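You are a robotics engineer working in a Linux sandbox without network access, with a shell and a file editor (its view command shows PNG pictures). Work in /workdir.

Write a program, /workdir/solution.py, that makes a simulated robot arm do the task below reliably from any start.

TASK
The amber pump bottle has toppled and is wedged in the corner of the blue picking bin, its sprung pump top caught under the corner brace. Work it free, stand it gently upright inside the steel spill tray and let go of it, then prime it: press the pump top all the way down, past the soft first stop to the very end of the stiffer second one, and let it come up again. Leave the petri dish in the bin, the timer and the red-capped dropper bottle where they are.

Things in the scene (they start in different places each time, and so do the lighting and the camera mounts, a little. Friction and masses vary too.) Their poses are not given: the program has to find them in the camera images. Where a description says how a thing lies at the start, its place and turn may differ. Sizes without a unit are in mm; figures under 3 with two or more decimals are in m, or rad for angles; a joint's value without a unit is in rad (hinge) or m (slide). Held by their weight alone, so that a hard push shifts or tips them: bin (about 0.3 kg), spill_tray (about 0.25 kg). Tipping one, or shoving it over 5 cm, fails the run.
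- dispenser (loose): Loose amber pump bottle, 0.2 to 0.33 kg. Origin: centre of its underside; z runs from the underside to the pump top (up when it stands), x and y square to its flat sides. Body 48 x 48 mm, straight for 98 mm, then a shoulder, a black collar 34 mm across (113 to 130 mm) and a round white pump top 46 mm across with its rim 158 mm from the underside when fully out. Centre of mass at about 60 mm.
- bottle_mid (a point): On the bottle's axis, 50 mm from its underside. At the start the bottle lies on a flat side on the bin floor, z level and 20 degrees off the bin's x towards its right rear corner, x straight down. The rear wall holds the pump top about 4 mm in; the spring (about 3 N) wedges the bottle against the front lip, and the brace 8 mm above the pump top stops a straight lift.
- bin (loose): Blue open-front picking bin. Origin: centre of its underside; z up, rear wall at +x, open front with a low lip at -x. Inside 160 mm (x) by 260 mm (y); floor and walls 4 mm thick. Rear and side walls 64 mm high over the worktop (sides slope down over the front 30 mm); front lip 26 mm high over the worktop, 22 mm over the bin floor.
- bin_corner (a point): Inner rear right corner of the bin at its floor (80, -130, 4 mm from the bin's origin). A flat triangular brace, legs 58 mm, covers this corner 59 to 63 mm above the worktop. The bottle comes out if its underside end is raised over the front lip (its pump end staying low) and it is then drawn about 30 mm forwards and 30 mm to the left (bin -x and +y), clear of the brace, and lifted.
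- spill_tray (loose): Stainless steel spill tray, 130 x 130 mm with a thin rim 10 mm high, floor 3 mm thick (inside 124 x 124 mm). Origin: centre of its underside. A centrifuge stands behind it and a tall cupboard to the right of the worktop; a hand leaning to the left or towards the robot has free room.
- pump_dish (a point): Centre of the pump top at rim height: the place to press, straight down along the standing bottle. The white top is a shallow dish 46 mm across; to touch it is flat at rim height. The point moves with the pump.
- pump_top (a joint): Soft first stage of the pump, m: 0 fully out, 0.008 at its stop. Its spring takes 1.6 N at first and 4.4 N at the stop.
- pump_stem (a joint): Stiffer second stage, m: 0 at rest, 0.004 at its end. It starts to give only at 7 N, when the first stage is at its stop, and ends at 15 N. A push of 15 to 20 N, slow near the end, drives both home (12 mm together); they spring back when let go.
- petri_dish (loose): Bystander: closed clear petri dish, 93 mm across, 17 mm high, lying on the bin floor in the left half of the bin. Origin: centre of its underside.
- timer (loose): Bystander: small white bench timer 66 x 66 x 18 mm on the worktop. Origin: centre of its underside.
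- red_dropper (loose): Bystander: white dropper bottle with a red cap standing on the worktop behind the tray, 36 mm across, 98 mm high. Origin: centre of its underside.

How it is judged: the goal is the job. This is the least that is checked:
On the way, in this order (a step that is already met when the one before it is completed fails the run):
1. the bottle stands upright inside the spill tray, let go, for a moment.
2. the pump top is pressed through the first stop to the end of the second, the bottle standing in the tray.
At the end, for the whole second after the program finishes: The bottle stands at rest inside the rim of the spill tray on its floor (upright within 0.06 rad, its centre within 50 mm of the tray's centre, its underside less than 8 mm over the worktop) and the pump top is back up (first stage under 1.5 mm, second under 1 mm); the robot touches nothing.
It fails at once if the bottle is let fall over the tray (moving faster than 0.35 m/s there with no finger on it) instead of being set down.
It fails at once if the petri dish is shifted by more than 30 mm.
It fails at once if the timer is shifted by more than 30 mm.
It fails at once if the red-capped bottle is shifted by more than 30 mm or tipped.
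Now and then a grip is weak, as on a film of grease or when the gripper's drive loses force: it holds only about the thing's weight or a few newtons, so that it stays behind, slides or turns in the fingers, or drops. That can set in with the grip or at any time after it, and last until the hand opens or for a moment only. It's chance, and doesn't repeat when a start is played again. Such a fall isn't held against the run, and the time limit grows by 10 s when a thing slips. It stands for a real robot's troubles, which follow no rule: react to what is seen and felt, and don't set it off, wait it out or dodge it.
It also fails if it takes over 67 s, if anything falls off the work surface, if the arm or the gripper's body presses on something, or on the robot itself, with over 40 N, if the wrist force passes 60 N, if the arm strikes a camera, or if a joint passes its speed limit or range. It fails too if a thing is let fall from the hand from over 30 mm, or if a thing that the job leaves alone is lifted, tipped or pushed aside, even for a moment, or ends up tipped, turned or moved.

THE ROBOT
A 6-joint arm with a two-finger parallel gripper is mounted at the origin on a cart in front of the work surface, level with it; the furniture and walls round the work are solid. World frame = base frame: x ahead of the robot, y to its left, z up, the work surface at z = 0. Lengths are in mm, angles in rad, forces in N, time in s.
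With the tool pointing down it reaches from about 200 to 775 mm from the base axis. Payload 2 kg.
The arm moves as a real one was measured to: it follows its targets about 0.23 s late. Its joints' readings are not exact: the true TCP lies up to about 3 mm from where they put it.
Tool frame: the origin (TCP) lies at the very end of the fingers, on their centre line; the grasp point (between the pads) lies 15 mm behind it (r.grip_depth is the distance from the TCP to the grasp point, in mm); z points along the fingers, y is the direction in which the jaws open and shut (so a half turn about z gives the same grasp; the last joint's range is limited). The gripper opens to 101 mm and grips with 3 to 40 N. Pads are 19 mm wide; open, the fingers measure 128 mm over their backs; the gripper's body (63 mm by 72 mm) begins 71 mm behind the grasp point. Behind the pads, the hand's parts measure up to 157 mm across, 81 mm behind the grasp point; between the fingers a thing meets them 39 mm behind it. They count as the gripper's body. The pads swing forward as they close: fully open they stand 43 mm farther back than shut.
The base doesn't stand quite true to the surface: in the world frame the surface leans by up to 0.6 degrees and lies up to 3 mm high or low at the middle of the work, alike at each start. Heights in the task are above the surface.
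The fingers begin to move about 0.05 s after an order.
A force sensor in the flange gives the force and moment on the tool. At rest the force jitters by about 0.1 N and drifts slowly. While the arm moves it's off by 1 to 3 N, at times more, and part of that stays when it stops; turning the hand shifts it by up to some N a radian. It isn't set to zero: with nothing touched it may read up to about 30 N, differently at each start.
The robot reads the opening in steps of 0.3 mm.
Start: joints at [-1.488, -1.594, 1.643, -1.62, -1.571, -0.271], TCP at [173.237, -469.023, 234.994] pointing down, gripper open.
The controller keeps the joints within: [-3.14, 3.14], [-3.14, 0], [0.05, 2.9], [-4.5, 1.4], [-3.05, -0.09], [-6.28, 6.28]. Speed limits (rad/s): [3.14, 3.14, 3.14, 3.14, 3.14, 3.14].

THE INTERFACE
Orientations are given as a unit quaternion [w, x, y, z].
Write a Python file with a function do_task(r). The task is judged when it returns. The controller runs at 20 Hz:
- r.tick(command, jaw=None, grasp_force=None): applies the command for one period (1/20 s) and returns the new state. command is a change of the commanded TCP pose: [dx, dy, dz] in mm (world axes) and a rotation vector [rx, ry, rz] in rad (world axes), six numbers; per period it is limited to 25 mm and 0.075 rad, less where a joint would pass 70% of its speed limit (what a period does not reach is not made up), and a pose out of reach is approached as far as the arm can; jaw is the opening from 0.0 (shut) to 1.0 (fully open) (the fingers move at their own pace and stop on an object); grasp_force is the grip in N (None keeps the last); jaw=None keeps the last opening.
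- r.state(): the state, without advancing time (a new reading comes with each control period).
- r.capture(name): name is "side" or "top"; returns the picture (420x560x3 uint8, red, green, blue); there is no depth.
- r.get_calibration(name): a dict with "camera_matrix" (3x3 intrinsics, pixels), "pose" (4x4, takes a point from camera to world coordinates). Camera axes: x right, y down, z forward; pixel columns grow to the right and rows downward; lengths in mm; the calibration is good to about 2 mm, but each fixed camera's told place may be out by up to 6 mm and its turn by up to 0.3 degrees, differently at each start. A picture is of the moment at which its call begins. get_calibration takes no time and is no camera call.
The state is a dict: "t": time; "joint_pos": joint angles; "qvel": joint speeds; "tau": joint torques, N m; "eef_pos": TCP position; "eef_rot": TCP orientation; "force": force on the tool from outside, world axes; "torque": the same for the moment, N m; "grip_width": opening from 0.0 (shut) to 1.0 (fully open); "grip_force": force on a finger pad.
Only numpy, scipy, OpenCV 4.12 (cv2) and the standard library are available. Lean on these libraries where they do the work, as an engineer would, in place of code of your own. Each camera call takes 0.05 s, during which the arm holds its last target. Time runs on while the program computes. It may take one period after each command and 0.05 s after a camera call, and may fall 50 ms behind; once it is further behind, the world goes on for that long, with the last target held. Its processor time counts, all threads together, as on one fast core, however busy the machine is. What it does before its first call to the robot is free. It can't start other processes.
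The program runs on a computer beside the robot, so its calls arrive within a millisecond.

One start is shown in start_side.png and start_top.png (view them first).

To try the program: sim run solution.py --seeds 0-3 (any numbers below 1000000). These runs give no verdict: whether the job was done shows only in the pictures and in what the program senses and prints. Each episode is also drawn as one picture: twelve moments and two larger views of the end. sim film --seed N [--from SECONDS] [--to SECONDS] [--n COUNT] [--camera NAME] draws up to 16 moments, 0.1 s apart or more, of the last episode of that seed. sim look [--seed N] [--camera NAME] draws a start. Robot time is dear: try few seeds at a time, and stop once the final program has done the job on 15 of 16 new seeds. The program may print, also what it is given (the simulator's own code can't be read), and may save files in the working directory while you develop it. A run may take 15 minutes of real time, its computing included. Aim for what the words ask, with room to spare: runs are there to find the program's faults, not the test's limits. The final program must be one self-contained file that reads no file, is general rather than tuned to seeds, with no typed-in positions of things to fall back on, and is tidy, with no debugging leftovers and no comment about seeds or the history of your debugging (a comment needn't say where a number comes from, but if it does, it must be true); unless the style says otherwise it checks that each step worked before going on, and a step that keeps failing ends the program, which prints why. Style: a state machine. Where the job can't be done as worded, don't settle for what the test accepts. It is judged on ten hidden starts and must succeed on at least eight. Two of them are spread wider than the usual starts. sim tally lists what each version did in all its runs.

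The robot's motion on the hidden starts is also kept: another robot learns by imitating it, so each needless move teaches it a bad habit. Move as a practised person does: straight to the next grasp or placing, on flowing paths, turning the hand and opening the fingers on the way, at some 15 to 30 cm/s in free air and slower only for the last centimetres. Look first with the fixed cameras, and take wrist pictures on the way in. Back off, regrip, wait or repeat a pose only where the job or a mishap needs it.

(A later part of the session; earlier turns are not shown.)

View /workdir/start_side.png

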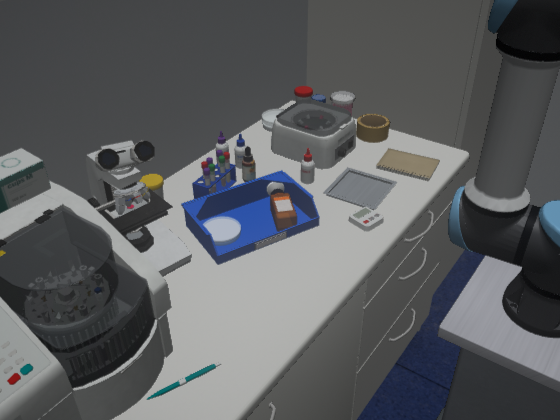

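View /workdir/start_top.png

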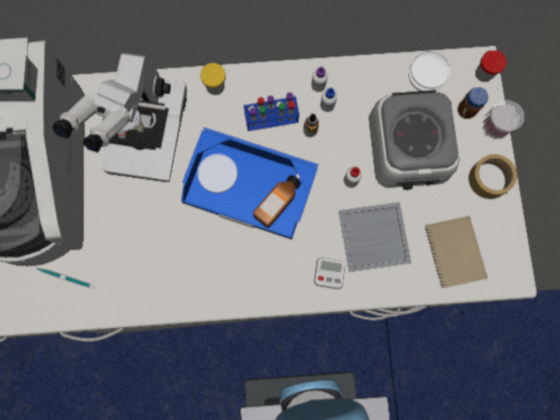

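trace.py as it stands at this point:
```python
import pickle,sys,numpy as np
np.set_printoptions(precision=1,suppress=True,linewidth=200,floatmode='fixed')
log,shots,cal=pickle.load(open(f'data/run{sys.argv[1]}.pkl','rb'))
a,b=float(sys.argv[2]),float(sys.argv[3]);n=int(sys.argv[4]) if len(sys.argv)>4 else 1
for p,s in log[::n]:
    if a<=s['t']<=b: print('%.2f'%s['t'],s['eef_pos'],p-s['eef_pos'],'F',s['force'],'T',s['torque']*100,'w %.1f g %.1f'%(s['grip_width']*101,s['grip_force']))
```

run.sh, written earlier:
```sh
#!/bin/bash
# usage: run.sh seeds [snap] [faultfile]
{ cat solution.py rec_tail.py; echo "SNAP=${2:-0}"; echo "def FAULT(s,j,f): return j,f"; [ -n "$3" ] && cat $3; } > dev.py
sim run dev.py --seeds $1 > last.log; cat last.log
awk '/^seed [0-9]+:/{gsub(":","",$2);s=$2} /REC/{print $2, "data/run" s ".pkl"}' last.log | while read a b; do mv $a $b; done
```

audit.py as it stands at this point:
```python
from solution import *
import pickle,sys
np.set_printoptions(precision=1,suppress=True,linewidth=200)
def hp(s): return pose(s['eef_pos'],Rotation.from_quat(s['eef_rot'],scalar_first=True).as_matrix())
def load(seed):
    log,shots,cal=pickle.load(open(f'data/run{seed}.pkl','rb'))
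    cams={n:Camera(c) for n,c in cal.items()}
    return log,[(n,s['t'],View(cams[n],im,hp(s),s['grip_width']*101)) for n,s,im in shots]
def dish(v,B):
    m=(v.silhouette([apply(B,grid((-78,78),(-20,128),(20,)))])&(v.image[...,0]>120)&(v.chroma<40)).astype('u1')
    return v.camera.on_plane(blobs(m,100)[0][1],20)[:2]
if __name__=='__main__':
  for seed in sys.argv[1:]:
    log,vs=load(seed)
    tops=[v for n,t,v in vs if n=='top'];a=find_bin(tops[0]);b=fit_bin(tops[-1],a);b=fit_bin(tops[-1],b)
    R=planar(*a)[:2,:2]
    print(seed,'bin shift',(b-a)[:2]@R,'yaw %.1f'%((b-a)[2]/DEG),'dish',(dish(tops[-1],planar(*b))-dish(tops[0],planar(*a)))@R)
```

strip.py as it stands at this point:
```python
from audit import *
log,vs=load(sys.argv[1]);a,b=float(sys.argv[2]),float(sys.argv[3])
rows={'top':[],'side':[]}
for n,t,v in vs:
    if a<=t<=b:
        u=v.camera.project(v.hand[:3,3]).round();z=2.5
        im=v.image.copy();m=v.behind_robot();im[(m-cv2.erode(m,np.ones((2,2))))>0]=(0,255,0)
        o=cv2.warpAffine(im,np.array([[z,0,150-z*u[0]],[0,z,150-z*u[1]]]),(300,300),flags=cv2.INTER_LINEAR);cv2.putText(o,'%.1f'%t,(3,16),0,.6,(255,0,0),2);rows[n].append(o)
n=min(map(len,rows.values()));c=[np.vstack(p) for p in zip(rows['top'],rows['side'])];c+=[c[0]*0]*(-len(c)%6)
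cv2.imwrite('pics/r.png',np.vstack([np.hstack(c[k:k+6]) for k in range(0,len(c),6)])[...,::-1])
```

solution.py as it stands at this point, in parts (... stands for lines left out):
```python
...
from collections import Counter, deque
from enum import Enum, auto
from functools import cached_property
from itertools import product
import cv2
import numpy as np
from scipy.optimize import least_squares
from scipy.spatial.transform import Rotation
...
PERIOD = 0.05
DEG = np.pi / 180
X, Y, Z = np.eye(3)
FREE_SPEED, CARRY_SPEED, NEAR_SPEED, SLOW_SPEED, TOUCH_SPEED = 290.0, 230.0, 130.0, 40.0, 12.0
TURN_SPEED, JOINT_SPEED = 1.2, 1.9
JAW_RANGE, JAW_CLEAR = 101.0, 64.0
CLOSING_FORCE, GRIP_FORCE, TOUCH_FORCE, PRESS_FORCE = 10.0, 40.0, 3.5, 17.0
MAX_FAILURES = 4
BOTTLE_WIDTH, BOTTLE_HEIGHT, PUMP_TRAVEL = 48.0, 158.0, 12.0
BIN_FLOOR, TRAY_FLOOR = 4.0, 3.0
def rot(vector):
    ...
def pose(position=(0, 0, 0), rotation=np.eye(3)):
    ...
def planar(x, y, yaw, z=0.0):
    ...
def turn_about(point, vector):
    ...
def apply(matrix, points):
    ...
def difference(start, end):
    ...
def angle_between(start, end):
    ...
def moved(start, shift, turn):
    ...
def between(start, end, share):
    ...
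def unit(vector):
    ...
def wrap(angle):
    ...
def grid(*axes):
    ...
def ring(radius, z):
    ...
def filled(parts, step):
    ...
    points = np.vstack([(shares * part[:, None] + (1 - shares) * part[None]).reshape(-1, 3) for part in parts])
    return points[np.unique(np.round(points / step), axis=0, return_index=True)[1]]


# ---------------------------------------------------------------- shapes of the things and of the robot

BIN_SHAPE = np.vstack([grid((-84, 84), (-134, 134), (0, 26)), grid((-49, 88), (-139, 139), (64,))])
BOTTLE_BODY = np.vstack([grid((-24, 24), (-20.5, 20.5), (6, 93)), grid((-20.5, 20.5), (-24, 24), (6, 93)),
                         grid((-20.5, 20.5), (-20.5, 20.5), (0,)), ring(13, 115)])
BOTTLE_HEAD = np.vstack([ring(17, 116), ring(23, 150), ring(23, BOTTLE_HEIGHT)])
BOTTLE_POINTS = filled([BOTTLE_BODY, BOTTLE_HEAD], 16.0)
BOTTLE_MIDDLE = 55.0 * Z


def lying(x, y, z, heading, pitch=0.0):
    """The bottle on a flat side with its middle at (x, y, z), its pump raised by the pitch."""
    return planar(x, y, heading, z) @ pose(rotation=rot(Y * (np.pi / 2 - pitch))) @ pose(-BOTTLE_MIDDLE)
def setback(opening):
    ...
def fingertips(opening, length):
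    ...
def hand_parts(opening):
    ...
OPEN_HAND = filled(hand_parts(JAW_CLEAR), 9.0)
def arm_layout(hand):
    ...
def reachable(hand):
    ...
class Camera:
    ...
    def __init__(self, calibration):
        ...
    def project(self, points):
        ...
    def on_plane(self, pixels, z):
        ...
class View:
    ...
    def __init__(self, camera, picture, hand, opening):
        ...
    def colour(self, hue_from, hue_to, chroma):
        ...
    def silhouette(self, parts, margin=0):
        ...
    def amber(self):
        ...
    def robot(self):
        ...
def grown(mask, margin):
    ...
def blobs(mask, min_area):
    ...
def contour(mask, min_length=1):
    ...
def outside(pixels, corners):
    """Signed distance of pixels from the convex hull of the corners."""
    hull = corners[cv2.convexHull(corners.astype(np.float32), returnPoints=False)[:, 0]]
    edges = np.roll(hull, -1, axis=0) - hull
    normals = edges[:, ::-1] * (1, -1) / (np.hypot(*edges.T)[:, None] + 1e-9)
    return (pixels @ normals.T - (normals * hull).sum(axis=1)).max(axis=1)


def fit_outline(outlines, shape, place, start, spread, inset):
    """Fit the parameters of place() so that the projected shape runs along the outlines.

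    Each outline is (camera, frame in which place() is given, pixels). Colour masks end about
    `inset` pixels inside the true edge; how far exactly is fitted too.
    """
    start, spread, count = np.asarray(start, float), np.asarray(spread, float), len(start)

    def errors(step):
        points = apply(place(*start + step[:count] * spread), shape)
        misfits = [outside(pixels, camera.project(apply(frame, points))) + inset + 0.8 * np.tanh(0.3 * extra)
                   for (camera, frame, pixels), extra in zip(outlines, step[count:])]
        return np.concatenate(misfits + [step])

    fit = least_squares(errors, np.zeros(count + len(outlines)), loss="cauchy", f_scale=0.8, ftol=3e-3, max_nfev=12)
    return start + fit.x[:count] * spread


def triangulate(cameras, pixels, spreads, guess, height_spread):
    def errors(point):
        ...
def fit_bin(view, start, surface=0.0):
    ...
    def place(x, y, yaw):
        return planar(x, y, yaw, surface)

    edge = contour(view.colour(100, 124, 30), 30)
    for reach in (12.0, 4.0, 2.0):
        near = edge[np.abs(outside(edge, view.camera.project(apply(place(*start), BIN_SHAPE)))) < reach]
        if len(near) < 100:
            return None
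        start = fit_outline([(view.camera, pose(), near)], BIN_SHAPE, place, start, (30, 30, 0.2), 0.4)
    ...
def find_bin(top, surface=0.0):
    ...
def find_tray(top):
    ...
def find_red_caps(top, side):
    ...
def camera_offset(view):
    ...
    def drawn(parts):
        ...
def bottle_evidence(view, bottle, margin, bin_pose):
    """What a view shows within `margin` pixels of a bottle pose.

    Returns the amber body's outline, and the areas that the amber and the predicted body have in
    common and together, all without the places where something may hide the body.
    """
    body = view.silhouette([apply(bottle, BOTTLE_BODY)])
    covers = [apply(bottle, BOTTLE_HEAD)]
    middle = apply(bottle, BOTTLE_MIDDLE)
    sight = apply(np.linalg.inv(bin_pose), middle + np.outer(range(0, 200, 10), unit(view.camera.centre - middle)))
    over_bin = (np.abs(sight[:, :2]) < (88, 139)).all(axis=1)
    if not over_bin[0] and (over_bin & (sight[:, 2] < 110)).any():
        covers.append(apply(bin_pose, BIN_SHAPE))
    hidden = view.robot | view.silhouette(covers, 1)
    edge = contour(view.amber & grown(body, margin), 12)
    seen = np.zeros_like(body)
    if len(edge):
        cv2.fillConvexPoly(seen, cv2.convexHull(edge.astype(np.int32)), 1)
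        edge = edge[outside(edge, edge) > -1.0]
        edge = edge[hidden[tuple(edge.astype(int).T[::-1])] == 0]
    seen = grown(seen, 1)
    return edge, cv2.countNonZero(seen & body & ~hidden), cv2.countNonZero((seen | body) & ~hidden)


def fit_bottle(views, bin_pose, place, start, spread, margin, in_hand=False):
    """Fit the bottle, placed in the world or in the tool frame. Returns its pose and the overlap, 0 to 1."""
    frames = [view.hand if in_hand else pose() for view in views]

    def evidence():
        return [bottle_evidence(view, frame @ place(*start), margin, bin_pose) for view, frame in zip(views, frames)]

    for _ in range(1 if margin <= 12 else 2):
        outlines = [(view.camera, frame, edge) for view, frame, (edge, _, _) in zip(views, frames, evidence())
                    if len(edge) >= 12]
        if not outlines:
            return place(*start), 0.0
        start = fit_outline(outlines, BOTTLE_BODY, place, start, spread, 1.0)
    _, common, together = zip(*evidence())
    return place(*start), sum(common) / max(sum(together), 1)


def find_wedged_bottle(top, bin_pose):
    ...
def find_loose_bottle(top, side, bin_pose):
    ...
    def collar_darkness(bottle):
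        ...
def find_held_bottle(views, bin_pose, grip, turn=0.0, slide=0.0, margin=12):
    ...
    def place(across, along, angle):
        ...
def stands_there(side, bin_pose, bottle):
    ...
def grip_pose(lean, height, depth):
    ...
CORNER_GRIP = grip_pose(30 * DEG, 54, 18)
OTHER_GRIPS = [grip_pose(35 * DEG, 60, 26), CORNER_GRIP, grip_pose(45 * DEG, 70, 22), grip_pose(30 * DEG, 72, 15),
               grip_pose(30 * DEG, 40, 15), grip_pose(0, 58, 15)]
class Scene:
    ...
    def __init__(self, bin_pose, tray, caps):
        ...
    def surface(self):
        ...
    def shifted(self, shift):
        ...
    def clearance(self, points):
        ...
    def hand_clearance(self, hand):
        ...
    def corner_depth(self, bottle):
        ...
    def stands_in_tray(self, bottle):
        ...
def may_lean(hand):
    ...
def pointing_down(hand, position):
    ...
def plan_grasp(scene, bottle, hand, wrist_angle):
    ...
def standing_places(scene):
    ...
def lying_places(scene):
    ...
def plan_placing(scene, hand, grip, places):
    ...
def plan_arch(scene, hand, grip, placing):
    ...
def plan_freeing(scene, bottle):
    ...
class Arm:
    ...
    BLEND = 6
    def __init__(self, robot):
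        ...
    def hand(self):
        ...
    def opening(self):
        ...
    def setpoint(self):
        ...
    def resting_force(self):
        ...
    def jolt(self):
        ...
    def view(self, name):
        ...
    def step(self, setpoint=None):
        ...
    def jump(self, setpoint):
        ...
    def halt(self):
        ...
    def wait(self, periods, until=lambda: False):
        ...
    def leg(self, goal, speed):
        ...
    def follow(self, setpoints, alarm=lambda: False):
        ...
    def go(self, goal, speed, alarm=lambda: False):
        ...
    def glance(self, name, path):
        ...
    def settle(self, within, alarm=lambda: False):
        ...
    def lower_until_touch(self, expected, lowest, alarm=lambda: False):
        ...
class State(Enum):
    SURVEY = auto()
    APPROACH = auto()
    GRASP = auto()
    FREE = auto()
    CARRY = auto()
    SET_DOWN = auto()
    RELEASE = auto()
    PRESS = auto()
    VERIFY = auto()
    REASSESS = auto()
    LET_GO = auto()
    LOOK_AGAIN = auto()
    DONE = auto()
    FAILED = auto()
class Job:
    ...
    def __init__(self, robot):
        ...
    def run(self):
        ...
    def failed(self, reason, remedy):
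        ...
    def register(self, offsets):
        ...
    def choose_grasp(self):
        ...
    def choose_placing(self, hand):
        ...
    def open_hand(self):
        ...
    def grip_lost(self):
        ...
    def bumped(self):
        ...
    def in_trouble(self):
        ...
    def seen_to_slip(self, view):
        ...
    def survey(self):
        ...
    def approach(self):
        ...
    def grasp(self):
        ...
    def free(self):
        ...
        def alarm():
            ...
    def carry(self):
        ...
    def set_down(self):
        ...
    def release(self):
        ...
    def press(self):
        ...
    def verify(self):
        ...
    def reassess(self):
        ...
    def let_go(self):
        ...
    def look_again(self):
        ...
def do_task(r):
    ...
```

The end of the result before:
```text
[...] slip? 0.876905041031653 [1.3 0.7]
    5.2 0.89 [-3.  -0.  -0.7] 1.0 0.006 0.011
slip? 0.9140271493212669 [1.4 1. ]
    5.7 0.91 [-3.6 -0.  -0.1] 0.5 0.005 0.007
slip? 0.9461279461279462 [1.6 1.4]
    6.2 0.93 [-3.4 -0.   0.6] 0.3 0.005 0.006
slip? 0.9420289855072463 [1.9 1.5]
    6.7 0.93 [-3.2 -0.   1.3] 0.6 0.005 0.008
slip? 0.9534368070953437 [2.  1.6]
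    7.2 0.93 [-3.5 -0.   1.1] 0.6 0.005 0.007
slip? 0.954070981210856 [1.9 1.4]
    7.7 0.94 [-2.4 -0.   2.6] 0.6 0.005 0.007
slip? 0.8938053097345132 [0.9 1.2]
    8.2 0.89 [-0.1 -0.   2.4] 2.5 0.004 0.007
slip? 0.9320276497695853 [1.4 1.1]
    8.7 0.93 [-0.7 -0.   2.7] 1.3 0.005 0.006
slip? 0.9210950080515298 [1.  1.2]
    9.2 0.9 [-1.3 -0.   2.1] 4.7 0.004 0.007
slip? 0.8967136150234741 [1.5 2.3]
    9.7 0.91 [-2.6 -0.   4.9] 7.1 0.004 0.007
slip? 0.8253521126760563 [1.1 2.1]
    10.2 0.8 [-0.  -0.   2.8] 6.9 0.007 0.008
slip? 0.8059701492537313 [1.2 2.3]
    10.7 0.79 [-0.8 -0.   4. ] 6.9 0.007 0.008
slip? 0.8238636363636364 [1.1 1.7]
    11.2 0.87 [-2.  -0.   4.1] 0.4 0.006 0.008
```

```bash
cd /workdir; python3 - <<'E'
s=open('solution.py').read()
def rep(a,b):
    global s
    assert s.count(a)==1,(a,s.count(a)); s=s.replace(a,b)
rep('''def fit_outline(outlines, shape, place, start, spread, inset):
    """Fit the parameters of place() so that the projected shape runs along the outlines.

    Each outline is (camera, frame in which place() is given, pixels). Colour masks end about
    `inset` pixels inside the true edge; how far exactly is fitted too.
''','''def fit_outline(outlines, place, start, spread, inset):
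    """Fit the parameters of place() so that the projected shapes run along the outlines.

    Each outline is (camera, frame in which place() is given, convex shape, pixels). Colour masks
    end about `inset` pixels inside the true edge; how far exactly is fitted too.
''')
rep('''        points = apply(place(*start + step[:count] * spread), shape)
        misfits = [outside(pixels, camera.project(apply(frame, points))) + inset + 0.8 * np.tanh(0.3 * extra)
                   for (camera, frame, pixels), extra in zip(outlines, step[count:])]
''','''        placed = place(*start + step[:count] * spread)
        misfits = [outside(pixels, camera.project(apply(frame @ placed, shape))) + inset + 0.8 * np.tanh(0.3 * extra)
                   for (camera, frame, shape, pixels), extra in zip(outlines, step[count:])]
''')
rep("fit_outline([(view.camera, pose(), near)], BIN_SHAPE, place,","fit_outline([(view.camera, pose(), BIN_SHAPE, near)], place,")
rep('''    if not over_bin[0] and (over_bin & (sight[:, 2] < 110)).any():
''','''    if over_bin[0]:
        covers += [apply(bin_pose, wall) for wall in BIN_NEAR_WALLS if sight[0, 2] < 55]
    elif (over_bin & (sight[:, 2] < 110)).any():
''')
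rep('''BOTTLE_BODY = ''','''BIN_NEAR_WALLS = [grid((-84, -80), (-134, 134), (0, 26)), grid((-60, 84), (130, 134), (0, 64))]
BOTTLE_BODY = ''')
rep('''BOTTLE_POINTS =''','''PUMP_DISH = ring(24, BOTTLE_HEIGHT - 1)
BOTTLE_POINTS =''')
rep('''def fit_bottle(views''','''def pump_outline(view, bottle):
    """The outline of the white pump top, if it faces the camera and is seen whole near its place; or None."""
    dish = apply(bottle, PUMP_DISH)
    if bottle[:3, 2] @ unit(view.camera.centre - dish[0]) < 0.8:
        return None
    centre, size = view.camera.project(dish).mean(axis=0), cv2.countNonZero(view.silhouette([dish]))
    white = ((view.value > 208) & (view.chroma < 45)).astype(np.uint8) & view.silhouette([dish], 35)
    for mask, middle in blobs(white, 0.5 * size):
        edge = contour(mask)
        if np.linalg.norm(middle - centre) < 25 and 0.6 < cv2.contourArea(cv2.convexHull(edge.astype(np.int32))) / size < 1.2:
            return edge[outside(edge, edge) > -1.0]
    return None


def fit_bottle(views''')
rep('''        outlines = [(view.camera, frame, edge) for view, frame, (edge, _, _) in zip(views, frames, evidence())
                    if len(edge) >= 12]
        if not outlines:
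            return place(*start), 0.0
        start = fit_outline(outlines, BOTTLE_BODY, place, start, spread, 1.0)
''','''        outlines = []
        for view, frame, (body, _, _) in zip(views, frames, evidence()):
            parts = ((BOTTLE_BODY, body), (PUMP_DISH, pump_outline(view, frame @ place(*start))))
            outlines += [(view.camera, frame, shape, edge) for shape, edge in parts if edge is not None and len(edge) >= 12]
        if not outlines:
            return place(*start), 0.0
        start = fit_outline(outlines, place, start, spread, 1.0)
''')
open('solution.py','w').write(s)
E
python3 t6.py | awk '{ if ($0 ~ /loose/) {sub(/ APPROACH.*loose/,""); print} else if ($0 !~ /slip/) print}' | paste - - - ; ./run.sh 9-12
```

```text
0 [ -0.3   0.7   0.2  -0.1  -0.5 100.2]	1 [ -0.2   0.8   0.2   0.6  -0.8 100.1]	2 [  1.2   1.4   0.5   1.5  -0.8 100.5]
3 [ -1.1   0.9  -0.   -1.   -0.8 100. ]	4 [ -9.9   0.6   1.8   1.4  -1.2 101.1]	5 [ -1.5   1.2   0.6   1.2  -1.1 100.5]
6 [ 0.9  1.  -0.2  0.5 -1.  99.7]	7 [-1.2  0.7 -0.1 -1.9 -0.9 99.9]	8 [-0.8  1.  -0.7  0.2 -1.1 99.3]
9 [  1.8  -0.1   0.6   4.   -0.1 100.5]	10 [  0.8   0.4   0.5   2.3  -0.5 100.5]	11 [-0.1  0.9  0.  -2.9 -1.4 99.9]
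12 [ -1.7   0.9   0.2   0.2  -1.  100.2]	13 [ 0.8  0.4 -0.1  0.4 -0.4 99.9]	14 [ -1.    1.3   0.8   1.4  -1.1 100.7]
15 [ 0.4  0.6 -0.1  1.1 -0.7 99.9]	16 [ 0.1  1.  -0.3 -1.1 -1.  99.7]	17 [-1.   0.8 -1.5  0.  -1.1 98.5]
18 [ -1.    0.8   0.1   0.7  -0.8 100.1]	19 [ -1.6   0.8   0.   -0.9  -1.1 100. ]	20 [ -0.2   0.7   0.1  -0.3  -0.6 100. ]
21 [  0.6   1.    0.5   1.8  -0.8 100.4]	22 [ -9.5   0.5   1.2   1.3  -0.6 100.6]	23 [ -0.8   0.8   0.5   1.4  -0.5 100.4]
    5.2 0.91 [-3.  -0.  -0.6] 1.0 0.007 0.012	    5.7 0.93 [-3.6 -0.   0.1] 0.4 0.006 0.008	    6.2 0.93 [-3.3 -0.   0.5] 0.2 0.006 0.008
    6.7 0.93 [-3.2 -0.   1.3] 0.6 0.006 0.008	    7.2 0.94 [-3.5 -0.   1.1] 0.6 0.006 0.008	    7.7 0.94 [-2.4 -0.   2.6] 0.6 0.006 0.008
    8.2 0.89 [-0.1 -0.   2.4] 2.5 0.005 0.008	    8.7 0.93 [-0.7 -0.   2.7] 1.3 0.006 0.006	    9.2 0.9 [-1.3 -0.   2.1] 4.7 0.005 0.008
    9.7 0.91 [-2.6 -0.   4.9] 7.1 0.005 0.009	    10.2 0.8 [-0.  -0.   2.8] 6.9 0.008 0.010	    10.7 0.79 [-0.8 -0.   4. ] 6.9 0.008 0.010
    11.2 0.87 [-2.  -0.   4.1] 0.4 0.008 0.009		
seed 9: ran (36.33 s, 0.58 s of it while the program computed)
  peaks (forces smoothed over 0.04 s; joint_speed as a share of its limit): {'wrist_N': 30.44, 'joint_speed': 0.58}
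  printed:
    offsets [array([ 0.08884495, -3.69947237]), array([-2.52753312,  3.12501827])] 4.468262079913039
    slip? 0.9583778014941302 [3.11515883 2.32095641]
    slip? 0.9643628509719222 [3.49322107 2.63850818]
    held? 0.8683510638297872 [-8.68614673 -0.          3.56242006] 4.505853314863046
    8.1 s, SET_DOWN: the bottle has moved in the fingers
    reassess 0.9018567639257294 [-9.51798817 -0.          4.34802303] 2.462200243365141
    held? 0.9035532994923858 [ 0.05589043  0.         -0.57022262] 1.1033328411994576
    down 11.4083 -8.843906280626399
    11.4 s, SET_DOWN: the tray was not felt
    look 14.4583 [ 512. -160.   25.] [ 0.53 -0.8   0.28] 0.0
    17.6 s, GRASP: the fingers have no usable hold on the bottle
    look 20.1333 [ 546. -220.   48.] [-0.53  0.85 -0.06] 0.0
    21.9 s, APPROACH: a finger met something on the way down
    23.7 s, LOOK_AGAIN: the bottle is not seen
    look 23.8917 [ 571. -132.    4.] [-0.  0.  1.] 0.0
    held? 0.939117199391172 [-2.3323429 -0.         5.2733769] 0.6617938430555852
    down 29.9833 -3.4045147295389313
    press 34.0333 18.9129054587777 17.395762935182383 4.169244177736971 13.706250581045225 37
    The bottle stands in the tray, primed.
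    REC data/r866699249.pkl
seed 10: ran (16.07 s, 0.07 s of it while the program computed)
  peaks (forces smoothed over 0.04 s; joint_speed as a share of its limit): {'wrist_N': 17.29, 'joint_speed': 0.57}
  printed:
    offsets [array([-1.62022611, -0.55158009]), array([-2.15967169,  2.44493661])] 1.4191261657080894
    slip? 0.9500594530321046 [1.80807858 1.49980763]
    slip? 0.9655172413793104 [2.14234957 1.28512435]
    held? 0.9343365253077975 [-4.52935239 -0.          2.23182413] 1.1347088710516686
    down 9.175 -0.4207569372078339
    press 13.775 17.384141469625092 17.25553105924203 4.210580793564986 13.745475154205991 46
    The bottle stands in the tray, primed.
    REC data/r782375685.pkl
seed 11: ran (19.17 s, 0.22 s of it while the program computed)
  peaks (forces smoothed over 0.04 s; joint_speed as a share of its limit): {'wrist_N': 26.7, 'joint_speed': 0.55}
  printed:
    offsets [array([1.61711842, 3.13570194]), array([-3.17151755, -2.95233181])] 1.0865832827412447
    slip? 0.9542936288088643 [1.59457857 1.61809575]
    slip? 0.9513991163475699 [1.63651598 1.52119947]
    held? 0.0 [ 3.30291350e-15 -0.00000000e+00  7.10542736e-15] 0.0
    8.3 s, SET_DOWN: the bottle has moved in the fingers
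    reassess 0.0 [ 3.30291350e-15 -0.00000000e+00  7.10542736e-15] 0.0
    9.1 s, REASSESS: the bottle is not seen in the fingers
    look 13.05 [ 431. -155.    1.] [0. 0. 1.] 0.0
    press 16.8667 20.208142560972707 20.12410497319717 4.102968644413721 13.494701513834542 36
    The bottle stands in the tray, primed.
    REC data/r670333493.pkl
seed 12: ran (16.22 s, 0.07 s of it while the program computed)
  peaks (forces smoothed over 0.04 s; joint_speed as a share of its limit): {'wrist_N': 18.59, 'joint_speed': 0.59}
  printed:
    offsets [array([-2.18430185, -0.74676459]), array([-2.47989819, -0.64317777])] 1.4519829904462114
    slip? 0.9766763848396501 [0.53847479 0.11721454]
    slip? 0.9782608695652174 [0.6032252  0.08309107]
    held? 0.8875379939209727 [ 0.16857336 -0.          0.54961165] 3.5725083626491156
    down 9.8167 -1.9117257329654507
    press 13.9667 18.761477723699613 17.47142086735594 3.7483036019430074 12.183677460235373 36
    The bottle stands in the tray, primed.
    REC data/r28653939.pkl
seed 9 drawn, picture: /workdir/pics/film_37_9.png
seed 10 drawn, picture: /workdir/pics/film_37_10.png
seed 11 drawn, picture: /workdir/pics/film_37_11.png
seed 12 drawn, picture: /workdir/pics/film_37_12.png
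4 run
```

```bash
cd /workdir; cat > strip.py <<'E'
from audit import *
c=[]
for seed in sys.argv[1].split(','):
  log,shots,cal=pickle.load(open(f'data/run{seed}.pkl','rb'));_,vs=load(seed);a,b=float(sys.argv[2]),float(sys.argv[3])
  for (n,t,v),(_,_,im) in zip(vs,shots):
    if a<=t<=b:
        p=v.hand[:3,3];u=v.camera.project(p if p[1]>-300 else (520,-110,30)).round();z=2.5 if p[1]>-300 else 1.6
        im=cv2.transform(im,np.diag(v.camera.gains));m=v.robot;im[cv2.morphologyEx(m,cv2.MORPH_GRADIENT,np.ones((2,2)))>0]=(0,255,0)
        o=cv2.warpAffine(im,np.array([[z,0,150-z*u[0]],[0,z,150-z*u[1]]]),(300,300),flags=cv2.INTER_LINEAR);cv2.putText(o,'%s %.1f'%(seed,t),(3,16),0,.6,(255,0,0),2);c.append(o)
c+=[c[0]*0]*(-len(c)%6)
cv2.imwrite('pics/r.png',np.vstack([np.hstack(c[k:k+6]) for k in range(0,len(c),6)])[...,::-1])
E
python3 strip.py 9,11 1 30; python3 trace.py 9 3.3 4.6; python3 trace.py 9 10.3 12
```

View /workdir/pics/r.png

```text
3.33 [488.4  10.6  42.6] [ -0.0   0.1 -10.2] F [-3.7  2.1 -5.3] T [ -17.5 -102.6    3.5] w 64.0 g 0.0
3.38 [488.4  10.6  39.7] [-0.0  0.1 -7.3] F [-4.0  1.9 -5.7] T [-16.7 -99.3   3.1] w 64.0 g 0.0
3.43 [488.4  10.6  37.4] [-0.0  0.0 -5.1] F [-4.1  2.0 -6.1] T [ -17.5 -100.4    3.2] w 64.0 g 0.0
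3.48 [488.3  10.7  35.8] [ 0.0  0.0 -3.4] F [-4.4  2.1 -6.2] T [ -17.6 -100.5    1.4] w 64.0 g 0.0
3.53 [488.3  10.7  34.6] [ 0.0  0.0 -2.3] F [-3.5  2.7 -5.2] T [-16.6 -97.5   2.0] w 64.0 g 0.0
3.58 [488.3  10.7  33.8] [ 0.0  0.0 -1.5] F [-3.5  2.9 -5.2] T [-17.6 -97.6   2.2] w 64.0 g 0.0
3.63 [488.3  10.7  33.3] [ 0.0  0.0 -1.0] F [-3.6  2.9 -5.0] T [-19.3 -98.7   1.6] w 58.9 g 0.0
3.68 [488.3  10.7  33.0] [ 0.0  0.0 -0.6] F [-4.1  2.9 -5.7] T [-17.4 -98.0   1.6] w 52.6 g 0.0
3.73 [488.3  10.5  32.9] [ 0.0  0.2 -0.6] F [-4.8  2.0  2.2] T [-15.9  44.7  -6.7] w 47.8 g 11.1
3.78 [488.5  10.5  33.2] [-0.1  0.2 -0.8] F [-4.1  2.1  4.7] T [-23.7  76.6  -0.4] w 47.2 g 39.0
3.83 [488.5  10.5  33.2] [-0.1  0.4 -0.6] F [-3.8  1.7  7.0] T [-20.2 108.5   1.6] w 47.2 g 39.2
3.88 [488.5  10.5  33.1] [-0.2  0.9 -0.2] F [-3.1  1.8 -1.3] T [-28.1 -45.3  -7.7] w 47.2 g 38.8
3.93 [488.5  10.7  32.8] [-0.2  1.6  0.7] F [-3.7  1.3 -3.7] T [-42.8 -69.2   8.2] w 47.5 g 18.4
3.98 [488.4  10.8  32.8] [-0.3  2.6  1.6] F [-3.5  1.2 -5.8] T [ -58.2 -105.4   18.7] w 47.8 g 15.3
4.03 [488.3  11.2  33.0] [-0.3  3.5  2.5] F [-3.8  2.0 -6.2] T [ -53.2 -118.6   20.6] w 47.8 g 14.6
4.08 [488.2  11.8  33.3] [-0.3  4.5  3.4] F [-3.7  2.3 -6.9] T [ -55.6 -106.0   19.6] w 47.8 g 14.4
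4.13 [488.1  12.6  33.9] [-0.3  5.3  4.1] F [-4.2  1.4 -7.5] T [ -52.1 -105.1   20.3] w 47.8 g 14.1
4.18 [488.0  13.6  34.6] [-0.4  5.8  4.6] F [-5.0  1.9 -7.0] T [ -50.9 -103.8   20.4] w 47.8 g 13.7
4.23 [488.0  14.7  35.6] [-0.5  6.3  4.8] F [-4.2  2.0 -7.1] T [ -37.8 -124.8    9.9] w 46.9 g 40.9
4.28 [487.9  16.1  36.5] [-0.5  6.5  5.2] F [-4.6  2.1 -8.9] T [ -46.8 -158.2    9.0] w 46.9 g 40.9
4.33 [487.7  17.5  37.5] [-0.5  6.7  5.5] F [-4.5  2.2 -8.8] T [ -46.8 -162.1    8.9] w 46.9 g 40.9
4.38 [487.6  19.0  38.6] [-0.5  6.8  5.6] F [-4.1  2.6 -9.1] T [ -46.5 -164.1    7.5] w 46.9 g 40.9
4.43 [487.5  20.5  39.8] [-0.5  6.9  5.7] F [-4.5  2.6 -9.7] T [ -45.6 -166.4    7.7] w 46.9 g 40.9
4.48 [487.3  22.1  40.9] [-0.5  7.0  5.8] F [-4.3  2.6 -9.7] T [ -47.9 -166.6    4.8] w 46.9 g 40.8
4.53 [487.2  23.6  42.1] [-0.5  7.0  5.8] F [-4.0  2.0 -9.1] T [ -45.1 -165.1    3.0] w 46.9 g 40.8
4.58 [487.1  25.2  43.4] [-0.5  7.0  5.8] F [-4.4  2.3 -9.1] T [ -45.0 -164.1    3.5] w 46.9 g 40.8
10.31 [ 521.9 -177.8   68.7] [ 0.1 -0.1 -4.5] F [-4.3  1.4 -5.4] T [149.4 182.7   9.6] w 46.9 g 41.0
10.36 [ 521.9 -177.7   67.3] [ 0.1 -0.1 -3.8] F [-3.9  1.6 -5.9] T [148.9 184.3   8.0] w 46.9 g 41.0
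10.41 [ 521.9 -177.7   66.2] [ 0.1 -0.1 -3.2] F [-3.9  1.5 -5.2] T [148.6 183.3   8.2] w 46.9 g 41.0
10.46 [ 521.9 -177.7   65.2] [ 0.2 -0.1 -2.9] F [-4.1  1.9 -5.2] T [150.1 184.5   8.5] w 46.9 g 41.0
10.51 [ 521.9 -177.7   64.4] [ 0.2 -0.1 -2.6] F [-4.9  1.9 -5.4] T [147.9 183.5   8.7] w 46.9 g 41.0
10.56 [ 521.9 -177.7   63.6] [ 0.1 -0.1 -2.5] F [-4.2  2.0 -5.3] T [149.2 183.6   9.4] w 46.9 g 41.0
10.61 [ 521.9 -177.7   63.0] [ 0.1 -0.1 -2.4] F [-4.5  2.0 -5.0] T [149.6 184.1   9.2] w 46.9 g 41.0
10.66 [ 521.9 -177.7   62.3] [ 0.2 -0.1 -2.3] F [-4.4  1.5 -5.6] T [148.2 183.0   8.5] w 46.9 g 41.0
10.71 [ 521.9 -177.7   61.6] [ 0.2 -0.1 -2.2] F [-4.4  1.4 -5.3] T [148.8 182.6   8.2] w 46.9 g 41.0
10.76 [ 521.9 -177.7   61.0] [ 0.1 -0.1 -2.2] F [-4.4  1.3 -4.5] T [148.8 183.2   9.0] w 46.9 g 41.0
10.81 [ 521.9 -177.7   60.4] [ 0.2 -0.1 -2.2] F [-4.4  1.9 -4.9] T [149.6 182.9   7.8] w 46.9 g 41.0
10.86 [ 521.9 -177.7   59.8] [ 0.2 -0.1 -2.2] F [-4.4  1.6 -4.4] T [148.8 183.4   8.0] w 46.9 g 41.0
10.91 [ 521.9 -177.7   59.1] [ 0.2 -0.1 -2.2] F [-4.1  1.3 -4.7] T [148.4 183.6   9.8] w 46.9 g 41.0
10.96 [ 521.8 -177.7   58.5] [ 0.2 -0.1 -2.2] F [-4.2  1.9 -4.8] T [149.7 183.8   9.1] w 46.9 g 41.0
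11.01 [ 521.8 -177.7   57.9] [ 0.2 -0.1 -2.2] F [-4.6  1.9 -5.3] T [148.3 182.6   9.2] w 46.9 g 41.0
11.06 [ 521.8 -177.7   57.3] [ 0.2 -0.1 -2.2] F [-4.4  1.6 -5.3] T [147.3 182.8   6.7] w 46.9 g 41.0
11.11 [ 521.9 -177.7   56.7] [ 0.2 -0.1 -2.2] F [-4.4  1.9 -4.8] T [148.5 183.4   8.8] w 46.9 g 41.0
11.16 [ 521.9 -177.7   56.1] [ 0.2 -0.1 -2.2] F [-5.2  1.6 -5.0] T [148.0 182.6  11.3] w 46.9 g 41.0
11.21 [ 521.8 -177.7   55.5] [ 0.2 -0.1 -2.2] F [-4.5  1.6 -5.3] T [148.2 183.4   9.5] w 46.9 g 41.0
11.26 [ 521.9 -177.7   54.9] [ 0.2 -0.1 -2.2] F [-4.3  1.3 -4.9] T [150.4 183.4   9.4] w 46.9 g 41.0
11.31 [ 521.9 -177.7   54.3] [ 0.2 -0.1 -2.2] F [-4.8  1.4 -4.7] T [148.2 183.7   8.3] w 46.9 g 41.0
11.36 [ 521.8 -177.7   53.7] [ 0.2 -0.1 -2.2] F [-4.8  1.3 -4.0] T [135.7 164.2   8.3] w 46.9 g 41.1
11.41 [ 521.9 -177.8   53.4] [-0.1  0.1  0.3] F [-4.7  1.8 -1.2] T [ 88.8 104.6   6.2] w 46.9 g 41.3
11.46 [ 522.0 -177.9   53.3] [-0.1  0.1  0.1] F [-4.6  1.9  0.1] T [67.3 72.6  7.3] w 46.9 g 41.4
11.51 [ 522.0 -177.9   53.3] [-0.1  0.1  0.1] F [-4.4  1.6 -0.4] T [72.7 83.2  7.4] w 46.9 g 41.4
11.56 [ 522.0 -177.8   53.3] [-0.1  0.1  0.1] F [-3.8  1.3 -1.6] T [80.1 89.4  8.9] w 46.9 g 41.3
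11.61 [ 522.0 -177.8   53.4] [-0.1  0.0  0.1] F [-4.1  1.3 -1.4] T [84.6 96.2  6.9] w 46.9 g 41.2
11.66 [ 522.0 -177.8   53.4] [-0.0  0.0  0.1] F [-4.1  1.1 -2.1] T [ 88.8 101.3   9.3] w 46.9 g 41.2
11.71 [ 522.0 -177.8   53.4] [-0.0  0.0  0.0] F [-4.1  1.1 -2.1] T [ 91.0 103.5   7.7] w 46.9 g 41.2
11.76 [ 522.0 -177.8   53.4] [-0.0  0.0  0.0] F [-4.0  1.3 -2.5] T [ 92.1 106.1   9.3] w 46.9 g 41.2
11.81 [ 522.0 -177.8   53.4] [-0.0  0.0 -0.3] F [-4.1  1.1 -2.5] T [ 92.5 108.0   9.4] w 46.9 g 41.2
11.86 [ 522.0 -177.8   53.4] [-0.0  0.0 -1.0] F [-4.2  1.1 -2.0] T [ 91.0 105.6   7.4] w 46.9 g 41.2
11.91 [ 522.0 -177.8   53.4] [-0.0  0.0 -1.9] F [-4.9  1.6 -0.8] T [80.3 97.1  4.6] w 46.9 g 41.2
11.96 [ 522.0 -177.8   53.3] [-0.1  0.0 -3.2] F [-4.9  1.8  0.2] T [63.1 71.7  5.9] w 46.9 g 41.4
```

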